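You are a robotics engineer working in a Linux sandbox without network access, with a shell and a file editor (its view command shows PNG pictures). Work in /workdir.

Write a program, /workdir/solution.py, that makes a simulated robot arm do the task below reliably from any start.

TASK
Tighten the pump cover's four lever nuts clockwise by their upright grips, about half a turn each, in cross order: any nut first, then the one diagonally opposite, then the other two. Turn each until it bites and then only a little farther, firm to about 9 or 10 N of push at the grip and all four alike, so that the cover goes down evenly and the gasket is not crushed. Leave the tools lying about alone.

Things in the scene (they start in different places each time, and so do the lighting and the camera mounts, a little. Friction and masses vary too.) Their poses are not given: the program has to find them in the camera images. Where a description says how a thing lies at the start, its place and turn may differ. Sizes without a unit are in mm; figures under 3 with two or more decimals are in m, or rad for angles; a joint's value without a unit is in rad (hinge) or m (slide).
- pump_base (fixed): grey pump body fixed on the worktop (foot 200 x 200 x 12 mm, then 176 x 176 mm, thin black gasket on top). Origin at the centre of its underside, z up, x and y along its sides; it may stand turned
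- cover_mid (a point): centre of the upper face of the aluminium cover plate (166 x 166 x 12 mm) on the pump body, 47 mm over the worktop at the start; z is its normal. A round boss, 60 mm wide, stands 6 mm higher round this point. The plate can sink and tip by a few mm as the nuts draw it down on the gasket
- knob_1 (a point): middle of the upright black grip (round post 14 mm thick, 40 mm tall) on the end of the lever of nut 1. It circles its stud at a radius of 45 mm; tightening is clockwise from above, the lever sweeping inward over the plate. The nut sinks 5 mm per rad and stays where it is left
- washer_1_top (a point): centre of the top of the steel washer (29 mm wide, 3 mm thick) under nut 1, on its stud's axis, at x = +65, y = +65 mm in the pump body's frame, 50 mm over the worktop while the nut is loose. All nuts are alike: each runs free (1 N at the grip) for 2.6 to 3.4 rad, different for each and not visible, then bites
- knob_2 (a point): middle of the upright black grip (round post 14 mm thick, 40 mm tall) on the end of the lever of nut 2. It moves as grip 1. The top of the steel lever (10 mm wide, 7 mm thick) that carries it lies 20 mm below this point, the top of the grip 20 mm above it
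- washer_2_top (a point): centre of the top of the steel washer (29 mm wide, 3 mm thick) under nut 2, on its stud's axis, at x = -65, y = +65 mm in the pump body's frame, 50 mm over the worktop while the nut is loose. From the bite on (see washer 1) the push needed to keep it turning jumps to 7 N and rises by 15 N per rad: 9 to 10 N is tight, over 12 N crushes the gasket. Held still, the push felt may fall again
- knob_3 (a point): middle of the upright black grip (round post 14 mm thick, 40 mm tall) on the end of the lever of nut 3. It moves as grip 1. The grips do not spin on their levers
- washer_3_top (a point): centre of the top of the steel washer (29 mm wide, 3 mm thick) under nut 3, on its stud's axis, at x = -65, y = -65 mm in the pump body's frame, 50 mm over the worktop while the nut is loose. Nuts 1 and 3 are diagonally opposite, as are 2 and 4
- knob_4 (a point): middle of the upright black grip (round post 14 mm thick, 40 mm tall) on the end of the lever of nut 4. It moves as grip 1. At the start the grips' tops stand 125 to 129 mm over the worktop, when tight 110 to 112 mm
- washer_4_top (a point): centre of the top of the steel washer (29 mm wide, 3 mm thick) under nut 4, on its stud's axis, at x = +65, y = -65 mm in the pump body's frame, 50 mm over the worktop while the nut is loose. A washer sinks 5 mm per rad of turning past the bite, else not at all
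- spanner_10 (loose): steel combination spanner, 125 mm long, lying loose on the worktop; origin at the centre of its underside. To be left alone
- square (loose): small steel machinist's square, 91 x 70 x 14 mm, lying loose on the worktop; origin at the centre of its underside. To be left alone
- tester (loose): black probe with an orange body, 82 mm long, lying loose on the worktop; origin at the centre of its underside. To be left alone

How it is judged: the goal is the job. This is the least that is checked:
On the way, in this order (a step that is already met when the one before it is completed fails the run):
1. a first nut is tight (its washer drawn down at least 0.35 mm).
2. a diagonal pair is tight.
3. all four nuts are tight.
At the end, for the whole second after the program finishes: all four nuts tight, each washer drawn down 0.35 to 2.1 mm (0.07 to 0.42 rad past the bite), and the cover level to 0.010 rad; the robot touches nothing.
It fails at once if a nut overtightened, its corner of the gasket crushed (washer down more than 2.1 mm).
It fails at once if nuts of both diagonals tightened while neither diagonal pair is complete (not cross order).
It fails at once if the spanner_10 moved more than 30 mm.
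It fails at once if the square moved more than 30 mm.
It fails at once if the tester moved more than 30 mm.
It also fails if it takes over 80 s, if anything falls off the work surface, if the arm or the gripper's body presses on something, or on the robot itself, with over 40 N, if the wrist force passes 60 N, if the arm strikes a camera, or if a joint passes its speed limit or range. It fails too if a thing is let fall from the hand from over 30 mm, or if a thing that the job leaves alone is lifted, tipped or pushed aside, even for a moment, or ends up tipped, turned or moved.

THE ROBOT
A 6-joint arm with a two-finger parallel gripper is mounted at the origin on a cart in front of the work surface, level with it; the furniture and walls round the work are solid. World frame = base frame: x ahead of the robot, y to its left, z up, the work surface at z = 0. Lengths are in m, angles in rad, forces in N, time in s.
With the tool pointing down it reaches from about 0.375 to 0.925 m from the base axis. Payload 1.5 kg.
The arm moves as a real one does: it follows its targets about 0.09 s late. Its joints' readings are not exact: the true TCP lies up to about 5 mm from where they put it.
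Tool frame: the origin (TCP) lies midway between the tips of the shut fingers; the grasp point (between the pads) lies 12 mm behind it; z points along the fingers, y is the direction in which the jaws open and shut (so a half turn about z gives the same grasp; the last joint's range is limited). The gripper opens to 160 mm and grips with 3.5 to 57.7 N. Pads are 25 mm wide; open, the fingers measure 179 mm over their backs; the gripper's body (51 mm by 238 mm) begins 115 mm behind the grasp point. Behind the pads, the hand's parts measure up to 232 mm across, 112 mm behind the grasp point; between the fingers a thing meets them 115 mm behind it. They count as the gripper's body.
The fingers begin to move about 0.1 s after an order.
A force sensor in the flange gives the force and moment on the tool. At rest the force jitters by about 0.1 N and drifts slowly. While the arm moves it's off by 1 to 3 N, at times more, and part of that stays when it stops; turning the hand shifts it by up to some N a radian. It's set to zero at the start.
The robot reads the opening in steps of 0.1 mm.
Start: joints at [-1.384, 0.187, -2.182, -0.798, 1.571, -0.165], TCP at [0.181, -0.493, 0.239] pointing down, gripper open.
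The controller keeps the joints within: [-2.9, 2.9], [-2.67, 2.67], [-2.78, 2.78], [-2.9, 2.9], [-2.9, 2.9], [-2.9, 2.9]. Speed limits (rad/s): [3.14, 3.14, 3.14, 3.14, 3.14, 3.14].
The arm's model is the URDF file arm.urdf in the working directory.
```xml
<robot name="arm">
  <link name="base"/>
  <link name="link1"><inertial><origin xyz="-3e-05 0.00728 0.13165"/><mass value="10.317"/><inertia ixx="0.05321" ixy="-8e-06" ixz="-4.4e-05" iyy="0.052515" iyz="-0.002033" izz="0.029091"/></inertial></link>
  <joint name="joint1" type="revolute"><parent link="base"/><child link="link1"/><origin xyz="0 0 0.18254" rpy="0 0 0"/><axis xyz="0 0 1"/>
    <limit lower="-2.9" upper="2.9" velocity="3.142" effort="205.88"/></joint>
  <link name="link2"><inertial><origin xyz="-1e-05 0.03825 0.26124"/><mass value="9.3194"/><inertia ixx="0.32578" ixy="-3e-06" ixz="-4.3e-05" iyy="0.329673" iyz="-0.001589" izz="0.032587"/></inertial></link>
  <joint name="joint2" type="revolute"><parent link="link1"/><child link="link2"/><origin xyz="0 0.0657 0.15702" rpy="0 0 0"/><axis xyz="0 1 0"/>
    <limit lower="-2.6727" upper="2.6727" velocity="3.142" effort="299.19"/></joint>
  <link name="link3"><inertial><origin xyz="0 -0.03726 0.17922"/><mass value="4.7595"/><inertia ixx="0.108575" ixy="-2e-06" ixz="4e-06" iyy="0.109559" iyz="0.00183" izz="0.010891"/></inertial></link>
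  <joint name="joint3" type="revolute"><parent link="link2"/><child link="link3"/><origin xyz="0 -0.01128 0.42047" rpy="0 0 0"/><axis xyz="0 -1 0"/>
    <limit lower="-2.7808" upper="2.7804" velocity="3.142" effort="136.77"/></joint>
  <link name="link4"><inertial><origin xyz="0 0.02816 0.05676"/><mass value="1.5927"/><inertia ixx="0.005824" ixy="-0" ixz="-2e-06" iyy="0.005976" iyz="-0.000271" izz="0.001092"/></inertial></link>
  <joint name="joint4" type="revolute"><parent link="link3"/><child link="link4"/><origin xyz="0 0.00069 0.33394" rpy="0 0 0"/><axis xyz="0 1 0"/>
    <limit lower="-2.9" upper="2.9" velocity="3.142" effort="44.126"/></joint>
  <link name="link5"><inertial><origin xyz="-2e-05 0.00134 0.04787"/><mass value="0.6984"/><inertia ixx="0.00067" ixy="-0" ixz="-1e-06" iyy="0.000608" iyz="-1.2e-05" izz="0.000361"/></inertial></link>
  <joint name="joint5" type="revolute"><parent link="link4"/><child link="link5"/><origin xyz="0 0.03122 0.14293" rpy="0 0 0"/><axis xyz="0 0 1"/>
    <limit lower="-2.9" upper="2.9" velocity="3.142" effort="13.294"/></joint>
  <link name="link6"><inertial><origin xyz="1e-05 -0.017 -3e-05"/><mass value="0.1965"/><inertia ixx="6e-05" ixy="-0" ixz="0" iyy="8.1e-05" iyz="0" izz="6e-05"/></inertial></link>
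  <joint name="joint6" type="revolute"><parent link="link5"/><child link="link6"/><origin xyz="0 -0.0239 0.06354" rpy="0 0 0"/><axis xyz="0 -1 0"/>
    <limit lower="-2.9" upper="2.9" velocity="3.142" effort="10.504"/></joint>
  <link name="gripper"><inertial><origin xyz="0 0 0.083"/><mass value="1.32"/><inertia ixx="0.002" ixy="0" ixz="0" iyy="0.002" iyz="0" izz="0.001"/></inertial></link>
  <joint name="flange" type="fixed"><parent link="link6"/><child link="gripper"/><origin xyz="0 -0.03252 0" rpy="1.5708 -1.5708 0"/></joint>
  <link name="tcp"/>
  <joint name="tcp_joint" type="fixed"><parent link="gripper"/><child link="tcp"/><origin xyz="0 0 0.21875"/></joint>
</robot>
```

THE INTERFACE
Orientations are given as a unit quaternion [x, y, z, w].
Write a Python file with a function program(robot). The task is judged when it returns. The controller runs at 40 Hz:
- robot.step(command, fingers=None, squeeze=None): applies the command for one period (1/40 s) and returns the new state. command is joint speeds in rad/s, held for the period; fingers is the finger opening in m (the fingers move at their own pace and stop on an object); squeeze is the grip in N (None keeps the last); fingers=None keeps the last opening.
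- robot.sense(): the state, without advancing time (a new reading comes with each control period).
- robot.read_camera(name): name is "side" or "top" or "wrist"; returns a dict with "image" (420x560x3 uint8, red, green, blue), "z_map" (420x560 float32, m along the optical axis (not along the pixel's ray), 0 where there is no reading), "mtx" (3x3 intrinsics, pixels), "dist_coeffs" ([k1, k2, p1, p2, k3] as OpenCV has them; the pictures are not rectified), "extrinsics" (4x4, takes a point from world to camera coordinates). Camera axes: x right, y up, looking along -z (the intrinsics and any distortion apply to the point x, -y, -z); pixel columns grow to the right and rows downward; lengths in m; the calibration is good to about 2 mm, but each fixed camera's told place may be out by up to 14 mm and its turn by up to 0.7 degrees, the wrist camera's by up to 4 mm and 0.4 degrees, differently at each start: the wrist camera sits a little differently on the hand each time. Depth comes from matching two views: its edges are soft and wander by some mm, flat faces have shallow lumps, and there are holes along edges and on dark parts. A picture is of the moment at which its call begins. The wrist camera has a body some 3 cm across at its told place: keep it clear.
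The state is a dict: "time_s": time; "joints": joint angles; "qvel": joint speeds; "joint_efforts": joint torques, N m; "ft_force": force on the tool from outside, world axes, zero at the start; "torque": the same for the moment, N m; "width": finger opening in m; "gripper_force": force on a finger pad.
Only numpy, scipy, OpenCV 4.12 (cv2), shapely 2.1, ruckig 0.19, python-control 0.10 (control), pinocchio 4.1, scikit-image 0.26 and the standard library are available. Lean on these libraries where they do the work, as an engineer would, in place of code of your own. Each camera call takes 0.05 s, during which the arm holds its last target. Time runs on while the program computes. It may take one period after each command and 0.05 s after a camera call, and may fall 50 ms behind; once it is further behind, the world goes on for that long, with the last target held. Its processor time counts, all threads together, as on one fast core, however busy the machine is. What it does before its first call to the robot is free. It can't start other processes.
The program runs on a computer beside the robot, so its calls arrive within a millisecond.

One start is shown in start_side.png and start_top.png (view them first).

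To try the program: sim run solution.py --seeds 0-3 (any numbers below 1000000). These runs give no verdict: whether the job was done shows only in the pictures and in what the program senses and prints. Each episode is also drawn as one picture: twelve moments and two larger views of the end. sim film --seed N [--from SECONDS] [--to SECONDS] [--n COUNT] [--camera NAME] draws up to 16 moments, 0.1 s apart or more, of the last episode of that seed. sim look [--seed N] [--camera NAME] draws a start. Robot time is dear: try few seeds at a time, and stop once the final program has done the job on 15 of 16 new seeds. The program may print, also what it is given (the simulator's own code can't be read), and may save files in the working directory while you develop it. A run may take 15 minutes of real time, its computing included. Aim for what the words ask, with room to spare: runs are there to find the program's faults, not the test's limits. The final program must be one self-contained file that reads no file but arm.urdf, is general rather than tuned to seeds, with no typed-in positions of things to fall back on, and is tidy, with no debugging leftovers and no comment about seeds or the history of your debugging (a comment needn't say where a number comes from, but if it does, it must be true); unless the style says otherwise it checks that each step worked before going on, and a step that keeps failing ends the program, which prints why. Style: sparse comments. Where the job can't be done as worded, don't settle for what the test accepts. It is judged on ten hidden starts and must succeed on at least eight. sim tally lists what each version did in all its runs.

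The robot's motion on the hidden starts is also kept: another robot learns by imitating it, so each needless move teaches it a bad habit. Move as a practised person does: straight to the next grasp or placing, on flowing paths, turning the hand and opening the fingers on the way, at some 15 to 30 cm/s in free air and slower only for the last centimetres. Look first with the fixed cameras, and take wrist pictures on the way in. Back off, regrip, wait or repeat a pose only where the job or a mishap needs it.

View /workdir/start_side.png

View /workdir/start_top.png

```bash
cd /workdir; ls -la; cat arm.urdf | head -60; sim --help; nproc; python -V
```

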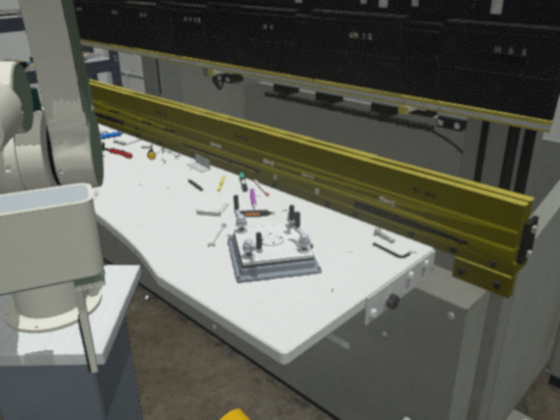

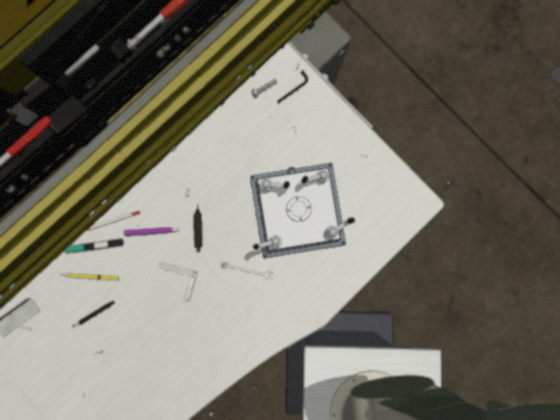

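```text
total 724
drwxr-xr-x  3 agent agent   4096 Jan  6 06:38 .
drwxr-xr-x 23 root  root    4096 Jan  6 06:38 ..
-rw-r--r--  1 agent agent   3054 Jan  1  1970 arm.urdf
drwxr-xr-x  2 agent agent   4096 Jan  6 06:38 pics
-rw-r--r--  1 agent agent 349913 Jan  1  1970 start_side.png
-rw-r--r--  1 agent agent 369084 Jan  1  1970 start_top.png
<robot name="arm">
  <link name="base"/>
  <link name="link1"><inertial><origin xyz="-3e-05 0.00728 0.13165"/><mass value="10.317"/><inertia ixx="0.05321" ixy="-8e-06" ixz="-4.4e-05" iyy="0.052515" iyz="-0.002033" izz="0.029091"/></inertial></link>
  <joint name="joint1" type="revolute"><parent link="base"/><child link="link1"/><origin xyz="0 0 0.18254" rpy="0 0 0"/><axis xyz="0 0 1"/>
    <limit lower="-2.9" upper="2.9" velocity="3.142" effort="205.88"/></joint>
  <link name="link2"><inertial><origin xyz="-1e-05 0.03825 0.26124"/><mass value="9.3194"/><inertia ixx="0.32578" ixy="-3e-06" ixz="-4.3e-05" iyy="0.329673" iyz="-0.001589" izz="0.032587"/></inertial></link>
  <joint name="joint2" type="revolute"><parent link="link1"/><child link="link2"/><origin xyz="0 0.0657 0.15702" rpy="0 0 0"/><axis xyz="0 1 0"/>
    <limit lower="-2.6727" upper="2.6727" velocity="3.142" effort="299.19"/></joint>
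  <link name="link3"><inertial><origin xyz="0 -0.03726 0.17922"/><mass value="4.7595"/><inertia ixx="0.108575" ixy="-2e-06" ixz="4e-06" iyy="0.109559" iyz="0.00183" izz="0.010891"/></inertial></link>
  <joint name="joint3" type="revolute"><parent link="link2"/><child link="link3"/><origin xyz="0 -0.01128 0.42047" rpy="0 0 0"/><axis xyz="0 -1 0"/>
    <limit lower="-2.7808" upper="2.7804" velocity="3.142" effort="136.77"/></joint>
  <link name="link4"><inertial><origin xyz="0 0.02816 0.05676"/><mass value="1.5927"/><inertia ixx="0.005824" ixy="-0" ixz="-2e-06" iyy="0.005976" iyz="-0.000271" izz="0.001092"/></inertial></link>
  <joint name="joint4" type="revolute"><parent link="link3"/><child link="link4"/><origin xyz="0 0.00069 0.33394" rpy="0 0 0"/><axis xyz="0 1 0"/>
    <limit lower="-2.9" upper="2.9" velocity="3.142" effort="44.126"/></joint>
  <link name="link5"><inertial><origin xyz="-2e-05 0.00134 0.04787"/><mass value="0.6984"/><inertia ixx="0.00067" ixy="-0" ixz="-1e-06" iyy="0.000608" iyz="-1.2e-05" izz="0.000361"/></inertial></link>
  <joint name="joint5" type="revolute"><parent link="link4"/><child link="link5"/><origin xyz="0 0.03122 0.14293" rpy="0 0 0"/><axis xyz="0 0 1"/>
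    <limit lower="-2.9" upper="2.9" velocity="3.142" effort="13.294"/></joint>
  <link name="link6"><inertial><origin xyz="1e-05 -0.017 -3e-05"/><mass value="0.1965"/><inertia ixx="6e-05" ixy="-0" ixz="0" iyy="8.1e-05" iyz="0" izz="6e-05"/></inertial></link>
  <joint name="joint6" type="revolute"><parent link="link5"/><child link="link6"/><origin xyz="0 -0.0239 0.06354" rpy="0 0 0"/><axis xyz="0 -1 0"/>
    <limit lower="-2.9" upper="2.9" velocity="3.142" effort="10.504"/></joint>
  <link name="gripper"><inertial><origin xyz="0 0 0.083"/><mass value="1.32"/><inertia ixx="0.002" ixy="0" ixz="0" iyy="0.002" iyz="0" izz="0.001"/></inertial></link>
  <joint name="flange" type="fixed"><parent link="link6"/><child link="gripper"/><origin xyz="0 -0.03252 0" rpy="1.5708 -1.5708 0"/></joint>
  <link name="tcp"/>
  <joint name="tcp_joint" type="fixed"><parent link="gripper"/><child link="tcp"/><origin xyz="0 0 0.21875"/></joint>
</robot>usage: sim [-h] {run,look,film,tally} ...

positional arguments:
  {run,look,film,tally}

options:
  -h, --help            show this help message and exit
4
Python 3.13.15
```

```bash
cd /workdir; for c in run look film tally; do sim $c --help; done; ls pics
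mkdir -p dev; cat > dev/cap.py <<'E'
import numpy as np, pickle, time, os
def program(robot):
    d={c:robot.read_camera(c) for c in ("top","side","wrist")}
    d['s']=robot.sense()
    n=len([f for f in os.listdir('dev') if f.startswith('cap_')])
    pickle.dump(d,open('dev/cap_%d.pkl'%int(abs(d['top']['extrinsics'][0,3])*1e6),'wb'))
    print(d['s'])
    for c in ("top","side","wrist"):
        print(c,d[c]['mtx'],d[c]['dist_coeffs'],np.linalg.inv(d[c]['extrinsics']).round(4))
E
sim run dev/cap.py --seeds 0-3; ls dev pics
```

```text
usage: sim run [-h] [--seeds SEEDS] [--film] program

positional arguments:
  program

options:
  -h, --help     show this help message and exit
  --seeds SEEDS
  --film
usage: sim look [-h] [--seed SEED] [--camera CAMERA]

options:
  -h, --help       show this help message and exit
  --seed SEED
  --camera CAMERA
usage: sim film [-h] [--seed SEED] [--from START] [--to STOP] [--n N]
                [--camera CAMERA]

options:
  -h, --help       show this help message and exit
  --seed SEED
  --from START
  --to STOP
  --n N
  --camera CAMERA
usage: sim tally [-h] [program]

positional arguments:
  program

options:
  -h, --help  show this help message and exit
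seed 0: ran (1.45 s)
  peaks (forces smoothed over 0.04 s; joint_speed as a share of its limit): {'wrist_N': 0.03, 'joint_speed': 0.0}
  printed:
    {'time_s': 0.15, 'joints': array([-1.38419862,  0.19252207, -2.18153591, -0.79191108,  1.57080953,
           -0.16520026]), 'qvel': array([-0.00115782, -0.00040522, -0.00100791, -0.00039234, -0.00083895,
           -0.00064807]), 'joint_efforts': array([-1.10394177e-01, -3.21120387e+01,  2.14233853e+01, -4.94847441e+00,
            3.88974205e-02,  3.00894321e-02]), 'ft_force': array([-0.00628271,  0.08663877, -0.07322808]), 'torque': array([-0.00163113,  0.0053015 , -0.00745398]), 'gripper_force': 0.0, 'width': 0.159964}
    top [[595.15222081   0.         278.52904193]
     [  0.         595.15222081 205.47369981]
     [  0.           0.           1.        ]] [0.07085663 0.         0.         0.         0.        ] [[-3.0000e-03  9.9560e-01 -9.3300e-02  3.7500e-01]
     [-1.0000e+00 -2.9000e-03  1.4000e-03  2.5000e-01]
     [ 1.1000e-03  9.3300e-02  9.9560e-01  1.4028e+00]
     [ 0.0000e+00  0.0000e+00  0.0000e+00  1.0000e+00]]
    side [[527.15507171   0.         281.23738918]
     [  0.         527.15507171 208.1099362 ]
     [  0.           0.           1.        ]] [-0.01933439  0.          0.          0.          0.        ] [[ 0.9991  0.0386 -0.0198  0.4467]
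     [-0.0345  0.4289 -0.9027 -0.9565]
     [-0.0264  0.9025  0.4298  0.6543]
     [ 0.      0.      0.      1.    ]]
    wrist [[344.71325477   0.         280.53552242]
     [  0.         344.71325477 207.66963874]
     [  0.           0.           1.        ]] [0.02100588 0.         0.         0.         0.        ] [[-0.9386  0.3369  0.074   0.1909]
     [-0.3449 -0.9156 -0.2066 -0.5587]
     [-0.0018 -0.2195  0.9756  0.4325]
     [ 0.      0.      0.      1.    ]]
seed 1: ran (1.81 s, 0.36 s of it while the program computed)
  peaks (forces smoothed over 0.04 s; joint_speed as a share of its limit): {'wrist_N': 0.03, 'joint_speed': 0.0}
  printed:
    {'time_s': 0.5083, 'joints': array([-1.384202  ,  0.19251661, -2.18150532, -0.79191339,  1.57081389,
           -0.16519777]), 'qvel': array([-5.98509447e-04,  6.07180686e-05,  3.71289483e-04, -1.11768582e-03,
           -4.15705785e-04, -1.66376391e-04]), 'joint_efforts': array([-7.78590685e-02, -3.20647787e+01,  2.14763185e+01, -4.93602483e+00,
            2.80369666e-02, -3.07038851e-02]), 'ft_force': array([0.08129949, 0.34553584, 0.24237166]), 'torque': array([-0.00029984, -0.00535912,  0.00890144]), 'gripper_force': 0.0, 'width': 0.159964}
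    top [[595.15222081   0.         278.52904193]
     [  0.         595.15222081 205.47369981]
     [  0.           0.           1.        ]] [0.07085663 0.         0.         0.         0.        ] [[-1.900e-02  9.974e-01 -6.950e-02  3.649e-01]
     [-9.998e-01 -1.890e-02  1.300e-03  2.423e-01]
     [-0.000e+00  6.950e-02  9.976e-01  1.392e+00]
     [ 0.000e+00  0.000e+00  0.000e+00  1.000e+00]]
    side [[527.15507171   0.         281.23738918]
     [  0.         527.15507171 208.1099362 ]
     [  0.           0.           1.        ]] [-0.01933439  0.          0.          0.          0.        ] [[ 0.9997  0.0206 -0.0114  0.4645]
     [-0.0196  0.4629 -0.8862 -0.9523]
     [-0.013   0.8862  0.4632  0.6785]
     [ 0.      0.      0.      1.    ]]
    wrist [[344.71325477   0.         280.53552242]
     [  0.         344.71325477 207.66963874]
     [  0.           0.           1.        ]] [0.02100588 0.         0.         0.         0.        ] [[-0.9386  0.3369  0.074   0.1909]
     [-0.3449 -0.9156 -0.2066 -0.5587]
     [-0.0018 -0.2194  0.9756  0.4325]
     [ 0.      0.      0.      1.    ]]
seed 2: ran (1.56 s, 0.11 s of it while the program computed)
  peaks (forces smoothed over 0.04 s; joint_speed as a share of its limit): {'wrist_N': 0.03, 'joint_speed': 0.0}
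  printed:
    {'time_s': 0.2583, 'joints': array([-1.38419639,  0.19251795, -2.18151704, -0.79191677,  1.57081501,
           -0.16520059]), 'qvel': array([ 0.00283553,  0.00026138, -0.00179014,  0.00146675,  0.0006685 ,
            0.00039333]), 'joint_efforts': array([-1.56491005e-01, -3.20704092e+01,  2.13802270e+01, -4.94668512e+00,
            3.08626783e-02,  1.45884214e-04]), 'ft_force': array([ 0.12783085, -0.18382363, -0.09745267]), 'torque': array([-0.00348524, -0.01425628,  0.00827941]), 'gripper_force': 0.0, 'width': 0.159964}
    top [[595.15222081   0.         278.52904193]
     [  0.         595.15222081 205.47369981]
     [  0.           0.           1.        ]] [0.07085663 0.         0.         0.         0.        ] [[-0.0306  0.9951 -0.0943  0.3582]
     [-0.9995 -0.0312 -0.0048  0.231 ]
     [-0.0077  0.0941  0.9955  1.4298]
     [ 0.      0.      0.      1.    ]]
    side [[527.15507171   0.         281.23738918]
     [  0.         527.15507171 208.1099362 ]
     [  0.           0.           1.        ]] [-0.01933439  0.          0.          0.          0.        ] [[ 0.9996  0.0211 -0.0201  0.4718]
     [-0.0272  0.4259 -0.9044 -0.9524]
     [-0.0105  0.9045  0.4263  0.675 ]
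     [ 0.      0.      0.      1.    ]]
    wrist [[344.71325477   0.         280.53552242]
     [  0.         344.71325477 207.66963874]
     [  0.           0.           1.        ]] [0.02100588 0.         0.         0.         0.        ] [[-0.9386  0.3369  0.074   0.1909]
     [-0.3449 -0.9156 -0.2066 -0.5587]
     [-0.0018 -0.2194  0.9756  0.4325]
     [ 0.      0.      0.      1.    ]]
seed 3: ran (1.65 s, 0.2 s of it while the program computed)
  peaks (forces smoothed over 0.04 s; joint_speed as a share of its limit): {'wrist_N': 0.03, 'joint_speed': 0.0}
  printed:
    {'time_s': 0.35, 'joints': array([-1.38419451,  0.19252801, -2.18151173, -0.79191702,  1.57081482,
           -0.16520479]), 'qvel': array([-0.00078258, -0.00077541, -0.00095509, -0.00036924,  0.00081922,
            0.00052022]), 'joint_efforts': array([-6.68516458e-02, -3.20508087e+01,  2.14817504e+01, -4.94552083e+00,
            4.42474991e-03,  3.78045853e-03]), 'ft_force': array([-0.15398407,  0.03317907,  0.11159417]), 'torque': array([-0.00276457, -0.00021234, -0.01068246]), 'gripper_force': 0.0, 'width': 0.159964}
    top [[595.15222081   0.         278.52904193]
     [  0.         595.15222081 205.47369981]
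     [  0.           0.           1.        ]] [0.07085663 0.         0.         0.         0.        ] [[-1.220e-02  9.970e-01 -7.690e-02  3.725e-01]
     [-9.999e-01 -1.210e-02  1.900e-03  2.311e-01]
     [ 9.000e-04  7.690e-02  9.970e-01  1.423e+00]
     [ 0.000e+00  0.000e+00  0.000e+00  1.000e+00]]
    side [[527.15507171   0.         281.23738918]
     [  0.         527.15507171 208.1099362 ]
     [  0.           0.           1.        ]] [-0.01933439  0.          0.          0.          0.        ] [[ 0.9992 -0.0122 -0.0375  0.4462]
     [-0.0279  0.4523 -0.8914 -0.9513]
     [ 0.0278  0.8918  0.4516  0.6731]
     [ 0.      0.      0.      1.    ]]
    wrist [[344.71325477   0.         280.53552242]
     [  0.         344.71325477 207.66963874]
     [  0.           0.           1.        ]] [0.02100588 0.         0.         0.         0.        ] [[-0.9386  0.3369  0.074   0.1909]
     [-0.3449 -0.9156 -0.2066 -0.5587]
     [-0.0018 -0.2194  0.9756  0.4325]
     [ 0.      0.      0.      1.    ]]
4 run
dev:
cap.py
cap_234240.pkl
cap_249269.pkl
cap_249601.pkl
cap_252874.pkl

pics:
```

```bash
cd /workdir; cat > dev/v.py <<'E'
import pickle,glob,numpy as np,cv2
def cloud(c):
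    h,w=c['z_map'].shape
    uv=np.stack(np.meshgrid(np.arange(w),np.arange(h)),-1).reshape(-1,1,2).astype(np.float64)
    n=cv2.undistortPoints(uv,c['mtx'],np.array(c['dist_coeffs'])).reshape(h,w,2)
    z=c['z_map']
    P=np.stack([n[...,0]*z,-n[...,1]*z,-z],-1)
    T=np.linalg.inv(c['extrinsics'])
    return P@T[:3,:3].T+T[:3,3]
if __name__=='__main__':
  rows=[]
  for f in sorted(glob.glob('dev/cap_*.pkl')):
    d=pickle.load(open(f,'rb'));r=[]
    for n in('top','side'):
        c=d[n];P=cloud(c)
        H=cv2.applyColorMap(np.clip((P[...,2]+.02)/.17*255,0,255).astype(np.uint8),cv2.COLORMAP_TURBO);H[c['z_map']==0]=0
        sl=(slice(110,310),slice(200,400)) if n=='top' else (slice(140,340),slice(180,380))
        r+=[c['image'][...,::-1][sl],H[sl]]
    rows.append(np.hstack(r))
  cv2.imwrite('dev/a.png',cv2.resize(np.vstack(rows),None,fx=2,fy=2,interpolation=cv2.INTER_CUBIC))
  cv2.imwrite('dev/b.png',d['wrist']['image'][...,::-1])
E
python dev/v.py
```

View /workdir/dev/a.png

View /workdir/dev/b.png

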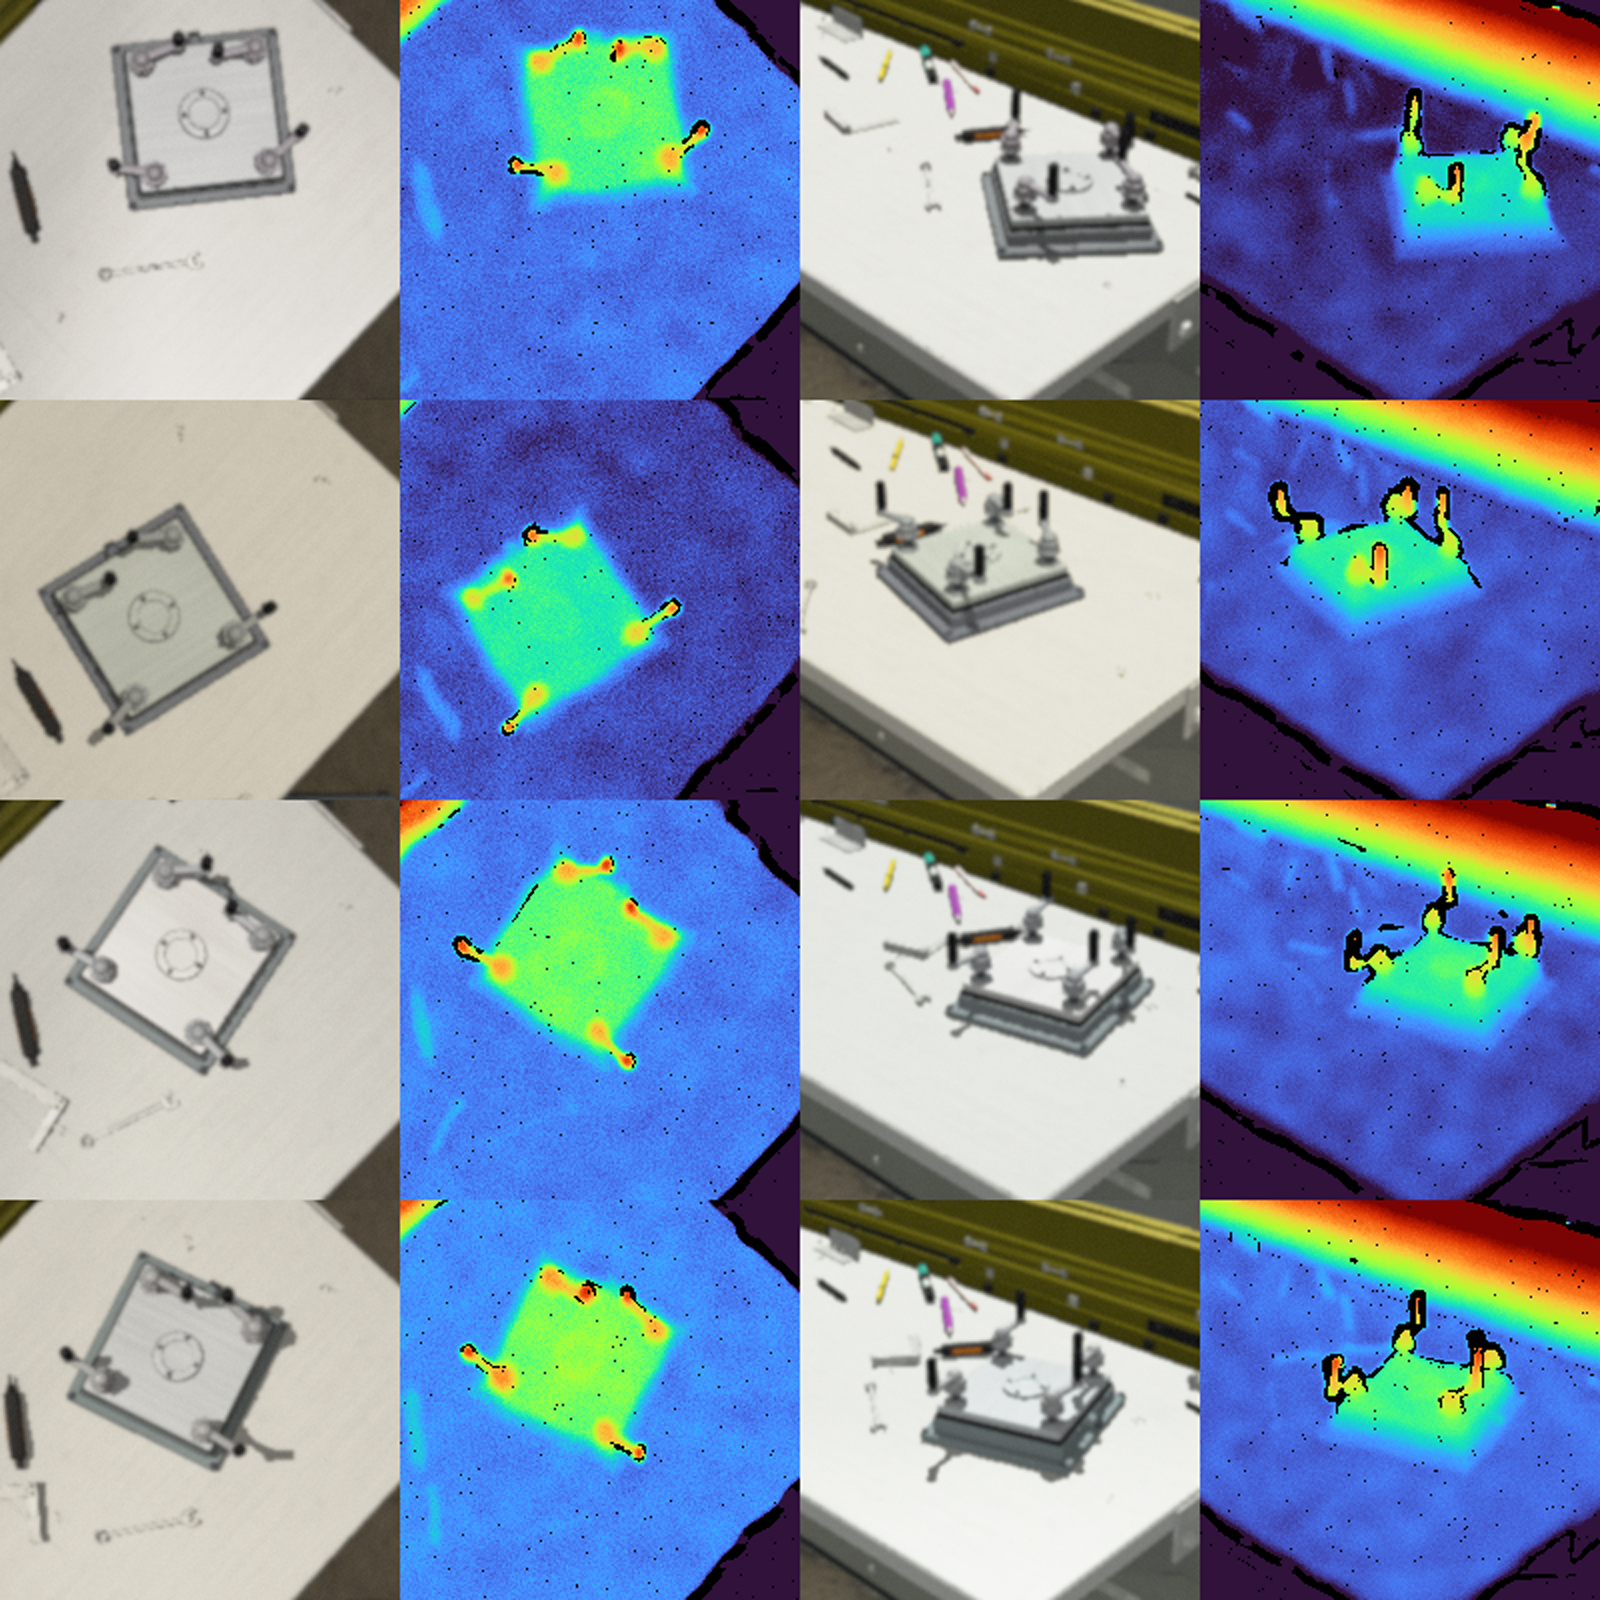

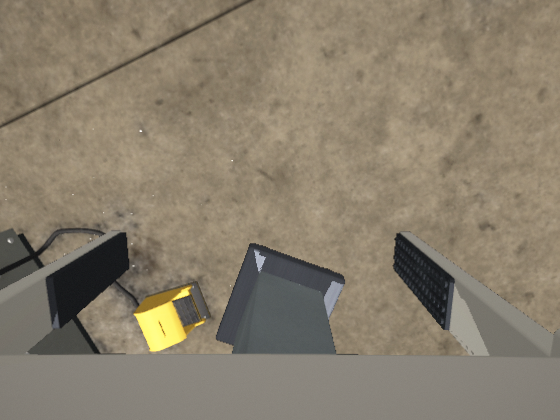

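```bash
cd /workdir; cat > dev/m.py <<'E'
import sys;sys.path.insert(0,'dev')
from v import *
d=pickle.load(open(sorted(glob.glob('dev/cap_*.pkl'))[2],'rb'))
G=np.full((800,800),-1.)
for n in('top','side'):
    P=cloud(d[n])[d[n]['z_map']>0]
    i=((1.4-P[:,0])/.002).astype(int);j=((1.0-P[:,1])/.002).astype(int)
    k=(i>=0)&(i<800)&(j>=0)&(j<800)
    np.maximum.at(G,(i[k],j[k]),P[k,2])
G=cv2.dilate(G,np.ones((2,2)))
H=cv2.applyColorMap(np.clip((G+.1)/.9*255,0,255).astype(np.uint8),cv2.COLORMAP_TURBO);H[G==-1]=0
for x in np.arange(-.2,1.41,.2):
    cv2.line(H,(0,int((1.4-x)/.002)),(800,int((1.4-x)/.002)),(255,255,255),1);cv2.putText(H,'%.1f'%x,(0,int((1.4-x)/.002)),0,.5,(255,255,255))
for y in np.arange(-.6,1.01,.2):
    cv2.line(H,(int((1-y)/.002),0),(int((1-y)/.002),800),(255,255,255),1);cv2.putText(H,'%.1f'%y,(int((1-y)/.002),15),0,.5,(255,255,255))
cv2.imwrite('dev/a.png',H)
import pinocchio as pin
m=pin.buildModelFromUrdf('arm.urdf');D=m.createData()
pin.framesForwardKinematics(m,D,d['s']['joints']);T=D.oMf[m.getFrameId('tcp')].homogeneous
print(T.round(4));print((np.linalg.inv(T)@np.linalg.inv(d['wrist']['extrinsics'])).round(4))
P=cloud(d['wrist']);Pt=(P-T[:3,3])@T[:3,:3]
for uv in[(110,260),(70,295),(410,255),(440,295),(280,380),(500,335)]: print(uv,Pt[uv[1],uv[0]].round(4))
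E
python dev/m.py
```

View /workdir/dev/a.png

```text
[[ 0.3446 -0.9388 -0.0021  0.1805]
 [-0.9387 -0.3446  0.0112 -0.4907]
 [-0.0112 -0.0019 -0.9999  0.2345]
 [ 0.      0.      0.      1.    ]]
[[ 4.000e-04  9.780e-01  2.085e-01  6.520e-02]
 [ 1.000e+00 -3.000e-04 -2.000e-04  1.330e-02]
 [-1.000e-04  2.085e-01 -9.780e-01 -1.988e-01]
 [ 0.000e+00  0.000e+00  0.000e+00  1.000e+00]]
(110, 260) [-0.0015 -0.0788 -0.0216]
(70, 295) [-0.0029 -0.0774 -0.0601]
(410, 255) [ 0.0029  0.0815 -0.0259]
(440, 295) [-0.0027  0.0819 -0.0607]
(280, 380) [ 0.022   0.0132 -0.1444]
(500, 335) [ 0.0016  0.0841 -0.0974]
```

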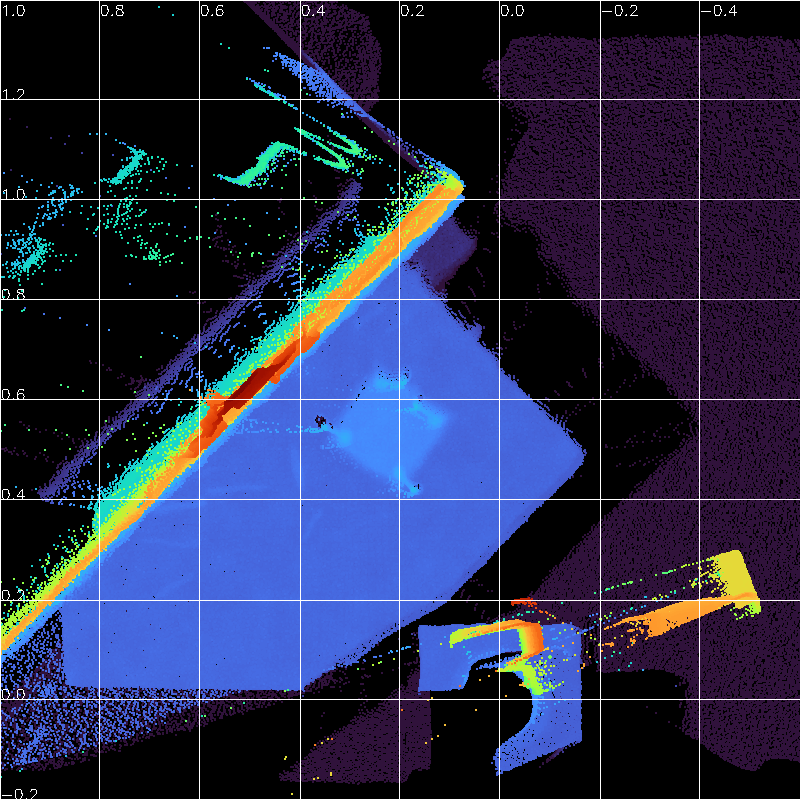

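```bash
cd /workdir; cat > dev/m.py <<'E'
import sys;sys.path.insert(0,'dev')
from v import *
ims=[]
for f in sorted(glob.glob('dev/cap_*.pkl')):
  d=pickle.load(open(f,'rb'))
  H=np.zeros((500,400,3),np.uint8)
  for n,col in(('side',(0,255,0)),('top',(0,128,255))):
    P=cloud(d[n])[d[n]['z_map']>0]
    s=(P[:,0]+P[:,1])/2**.5;t=(P[:,0]-P[:,1])/2**.5
    k=(t>0.05)&(t<.45)
    i=((.9-P[:,2])/.002).astype(int);j=((s-.3)/.002).astype(int)
    k&=(i>=0)&(i<500)&(j>=0)&(j<400)
    H[i[k],j[k]]=col
  for z in np.arange(0,.9,.1):
    cv2.line(H,(0,int((.9-z)/.002)),(400,int((.9-z)/.002)),(90,90,90),1);cv2.putText(H,'%.1f'%z,(0,int((.9-z)/.002)),0,.4,(255,255,255))
  for s in np.arange(.3,1.1,.1):
    cv2.line(H,(int((s-.3)/.002),0),(int((s-.3)/.002),500),(90,90,90),1);cv2.putText(H,'%.1f'%s,(int((s-.3)/.002),15),0,.4,(255,255,255))
  ims.append(H)
cv2.imwrite('dev/a.png',np.hstack(ims))
E
python dev/m.py
```

View /workdir/dev/a.png

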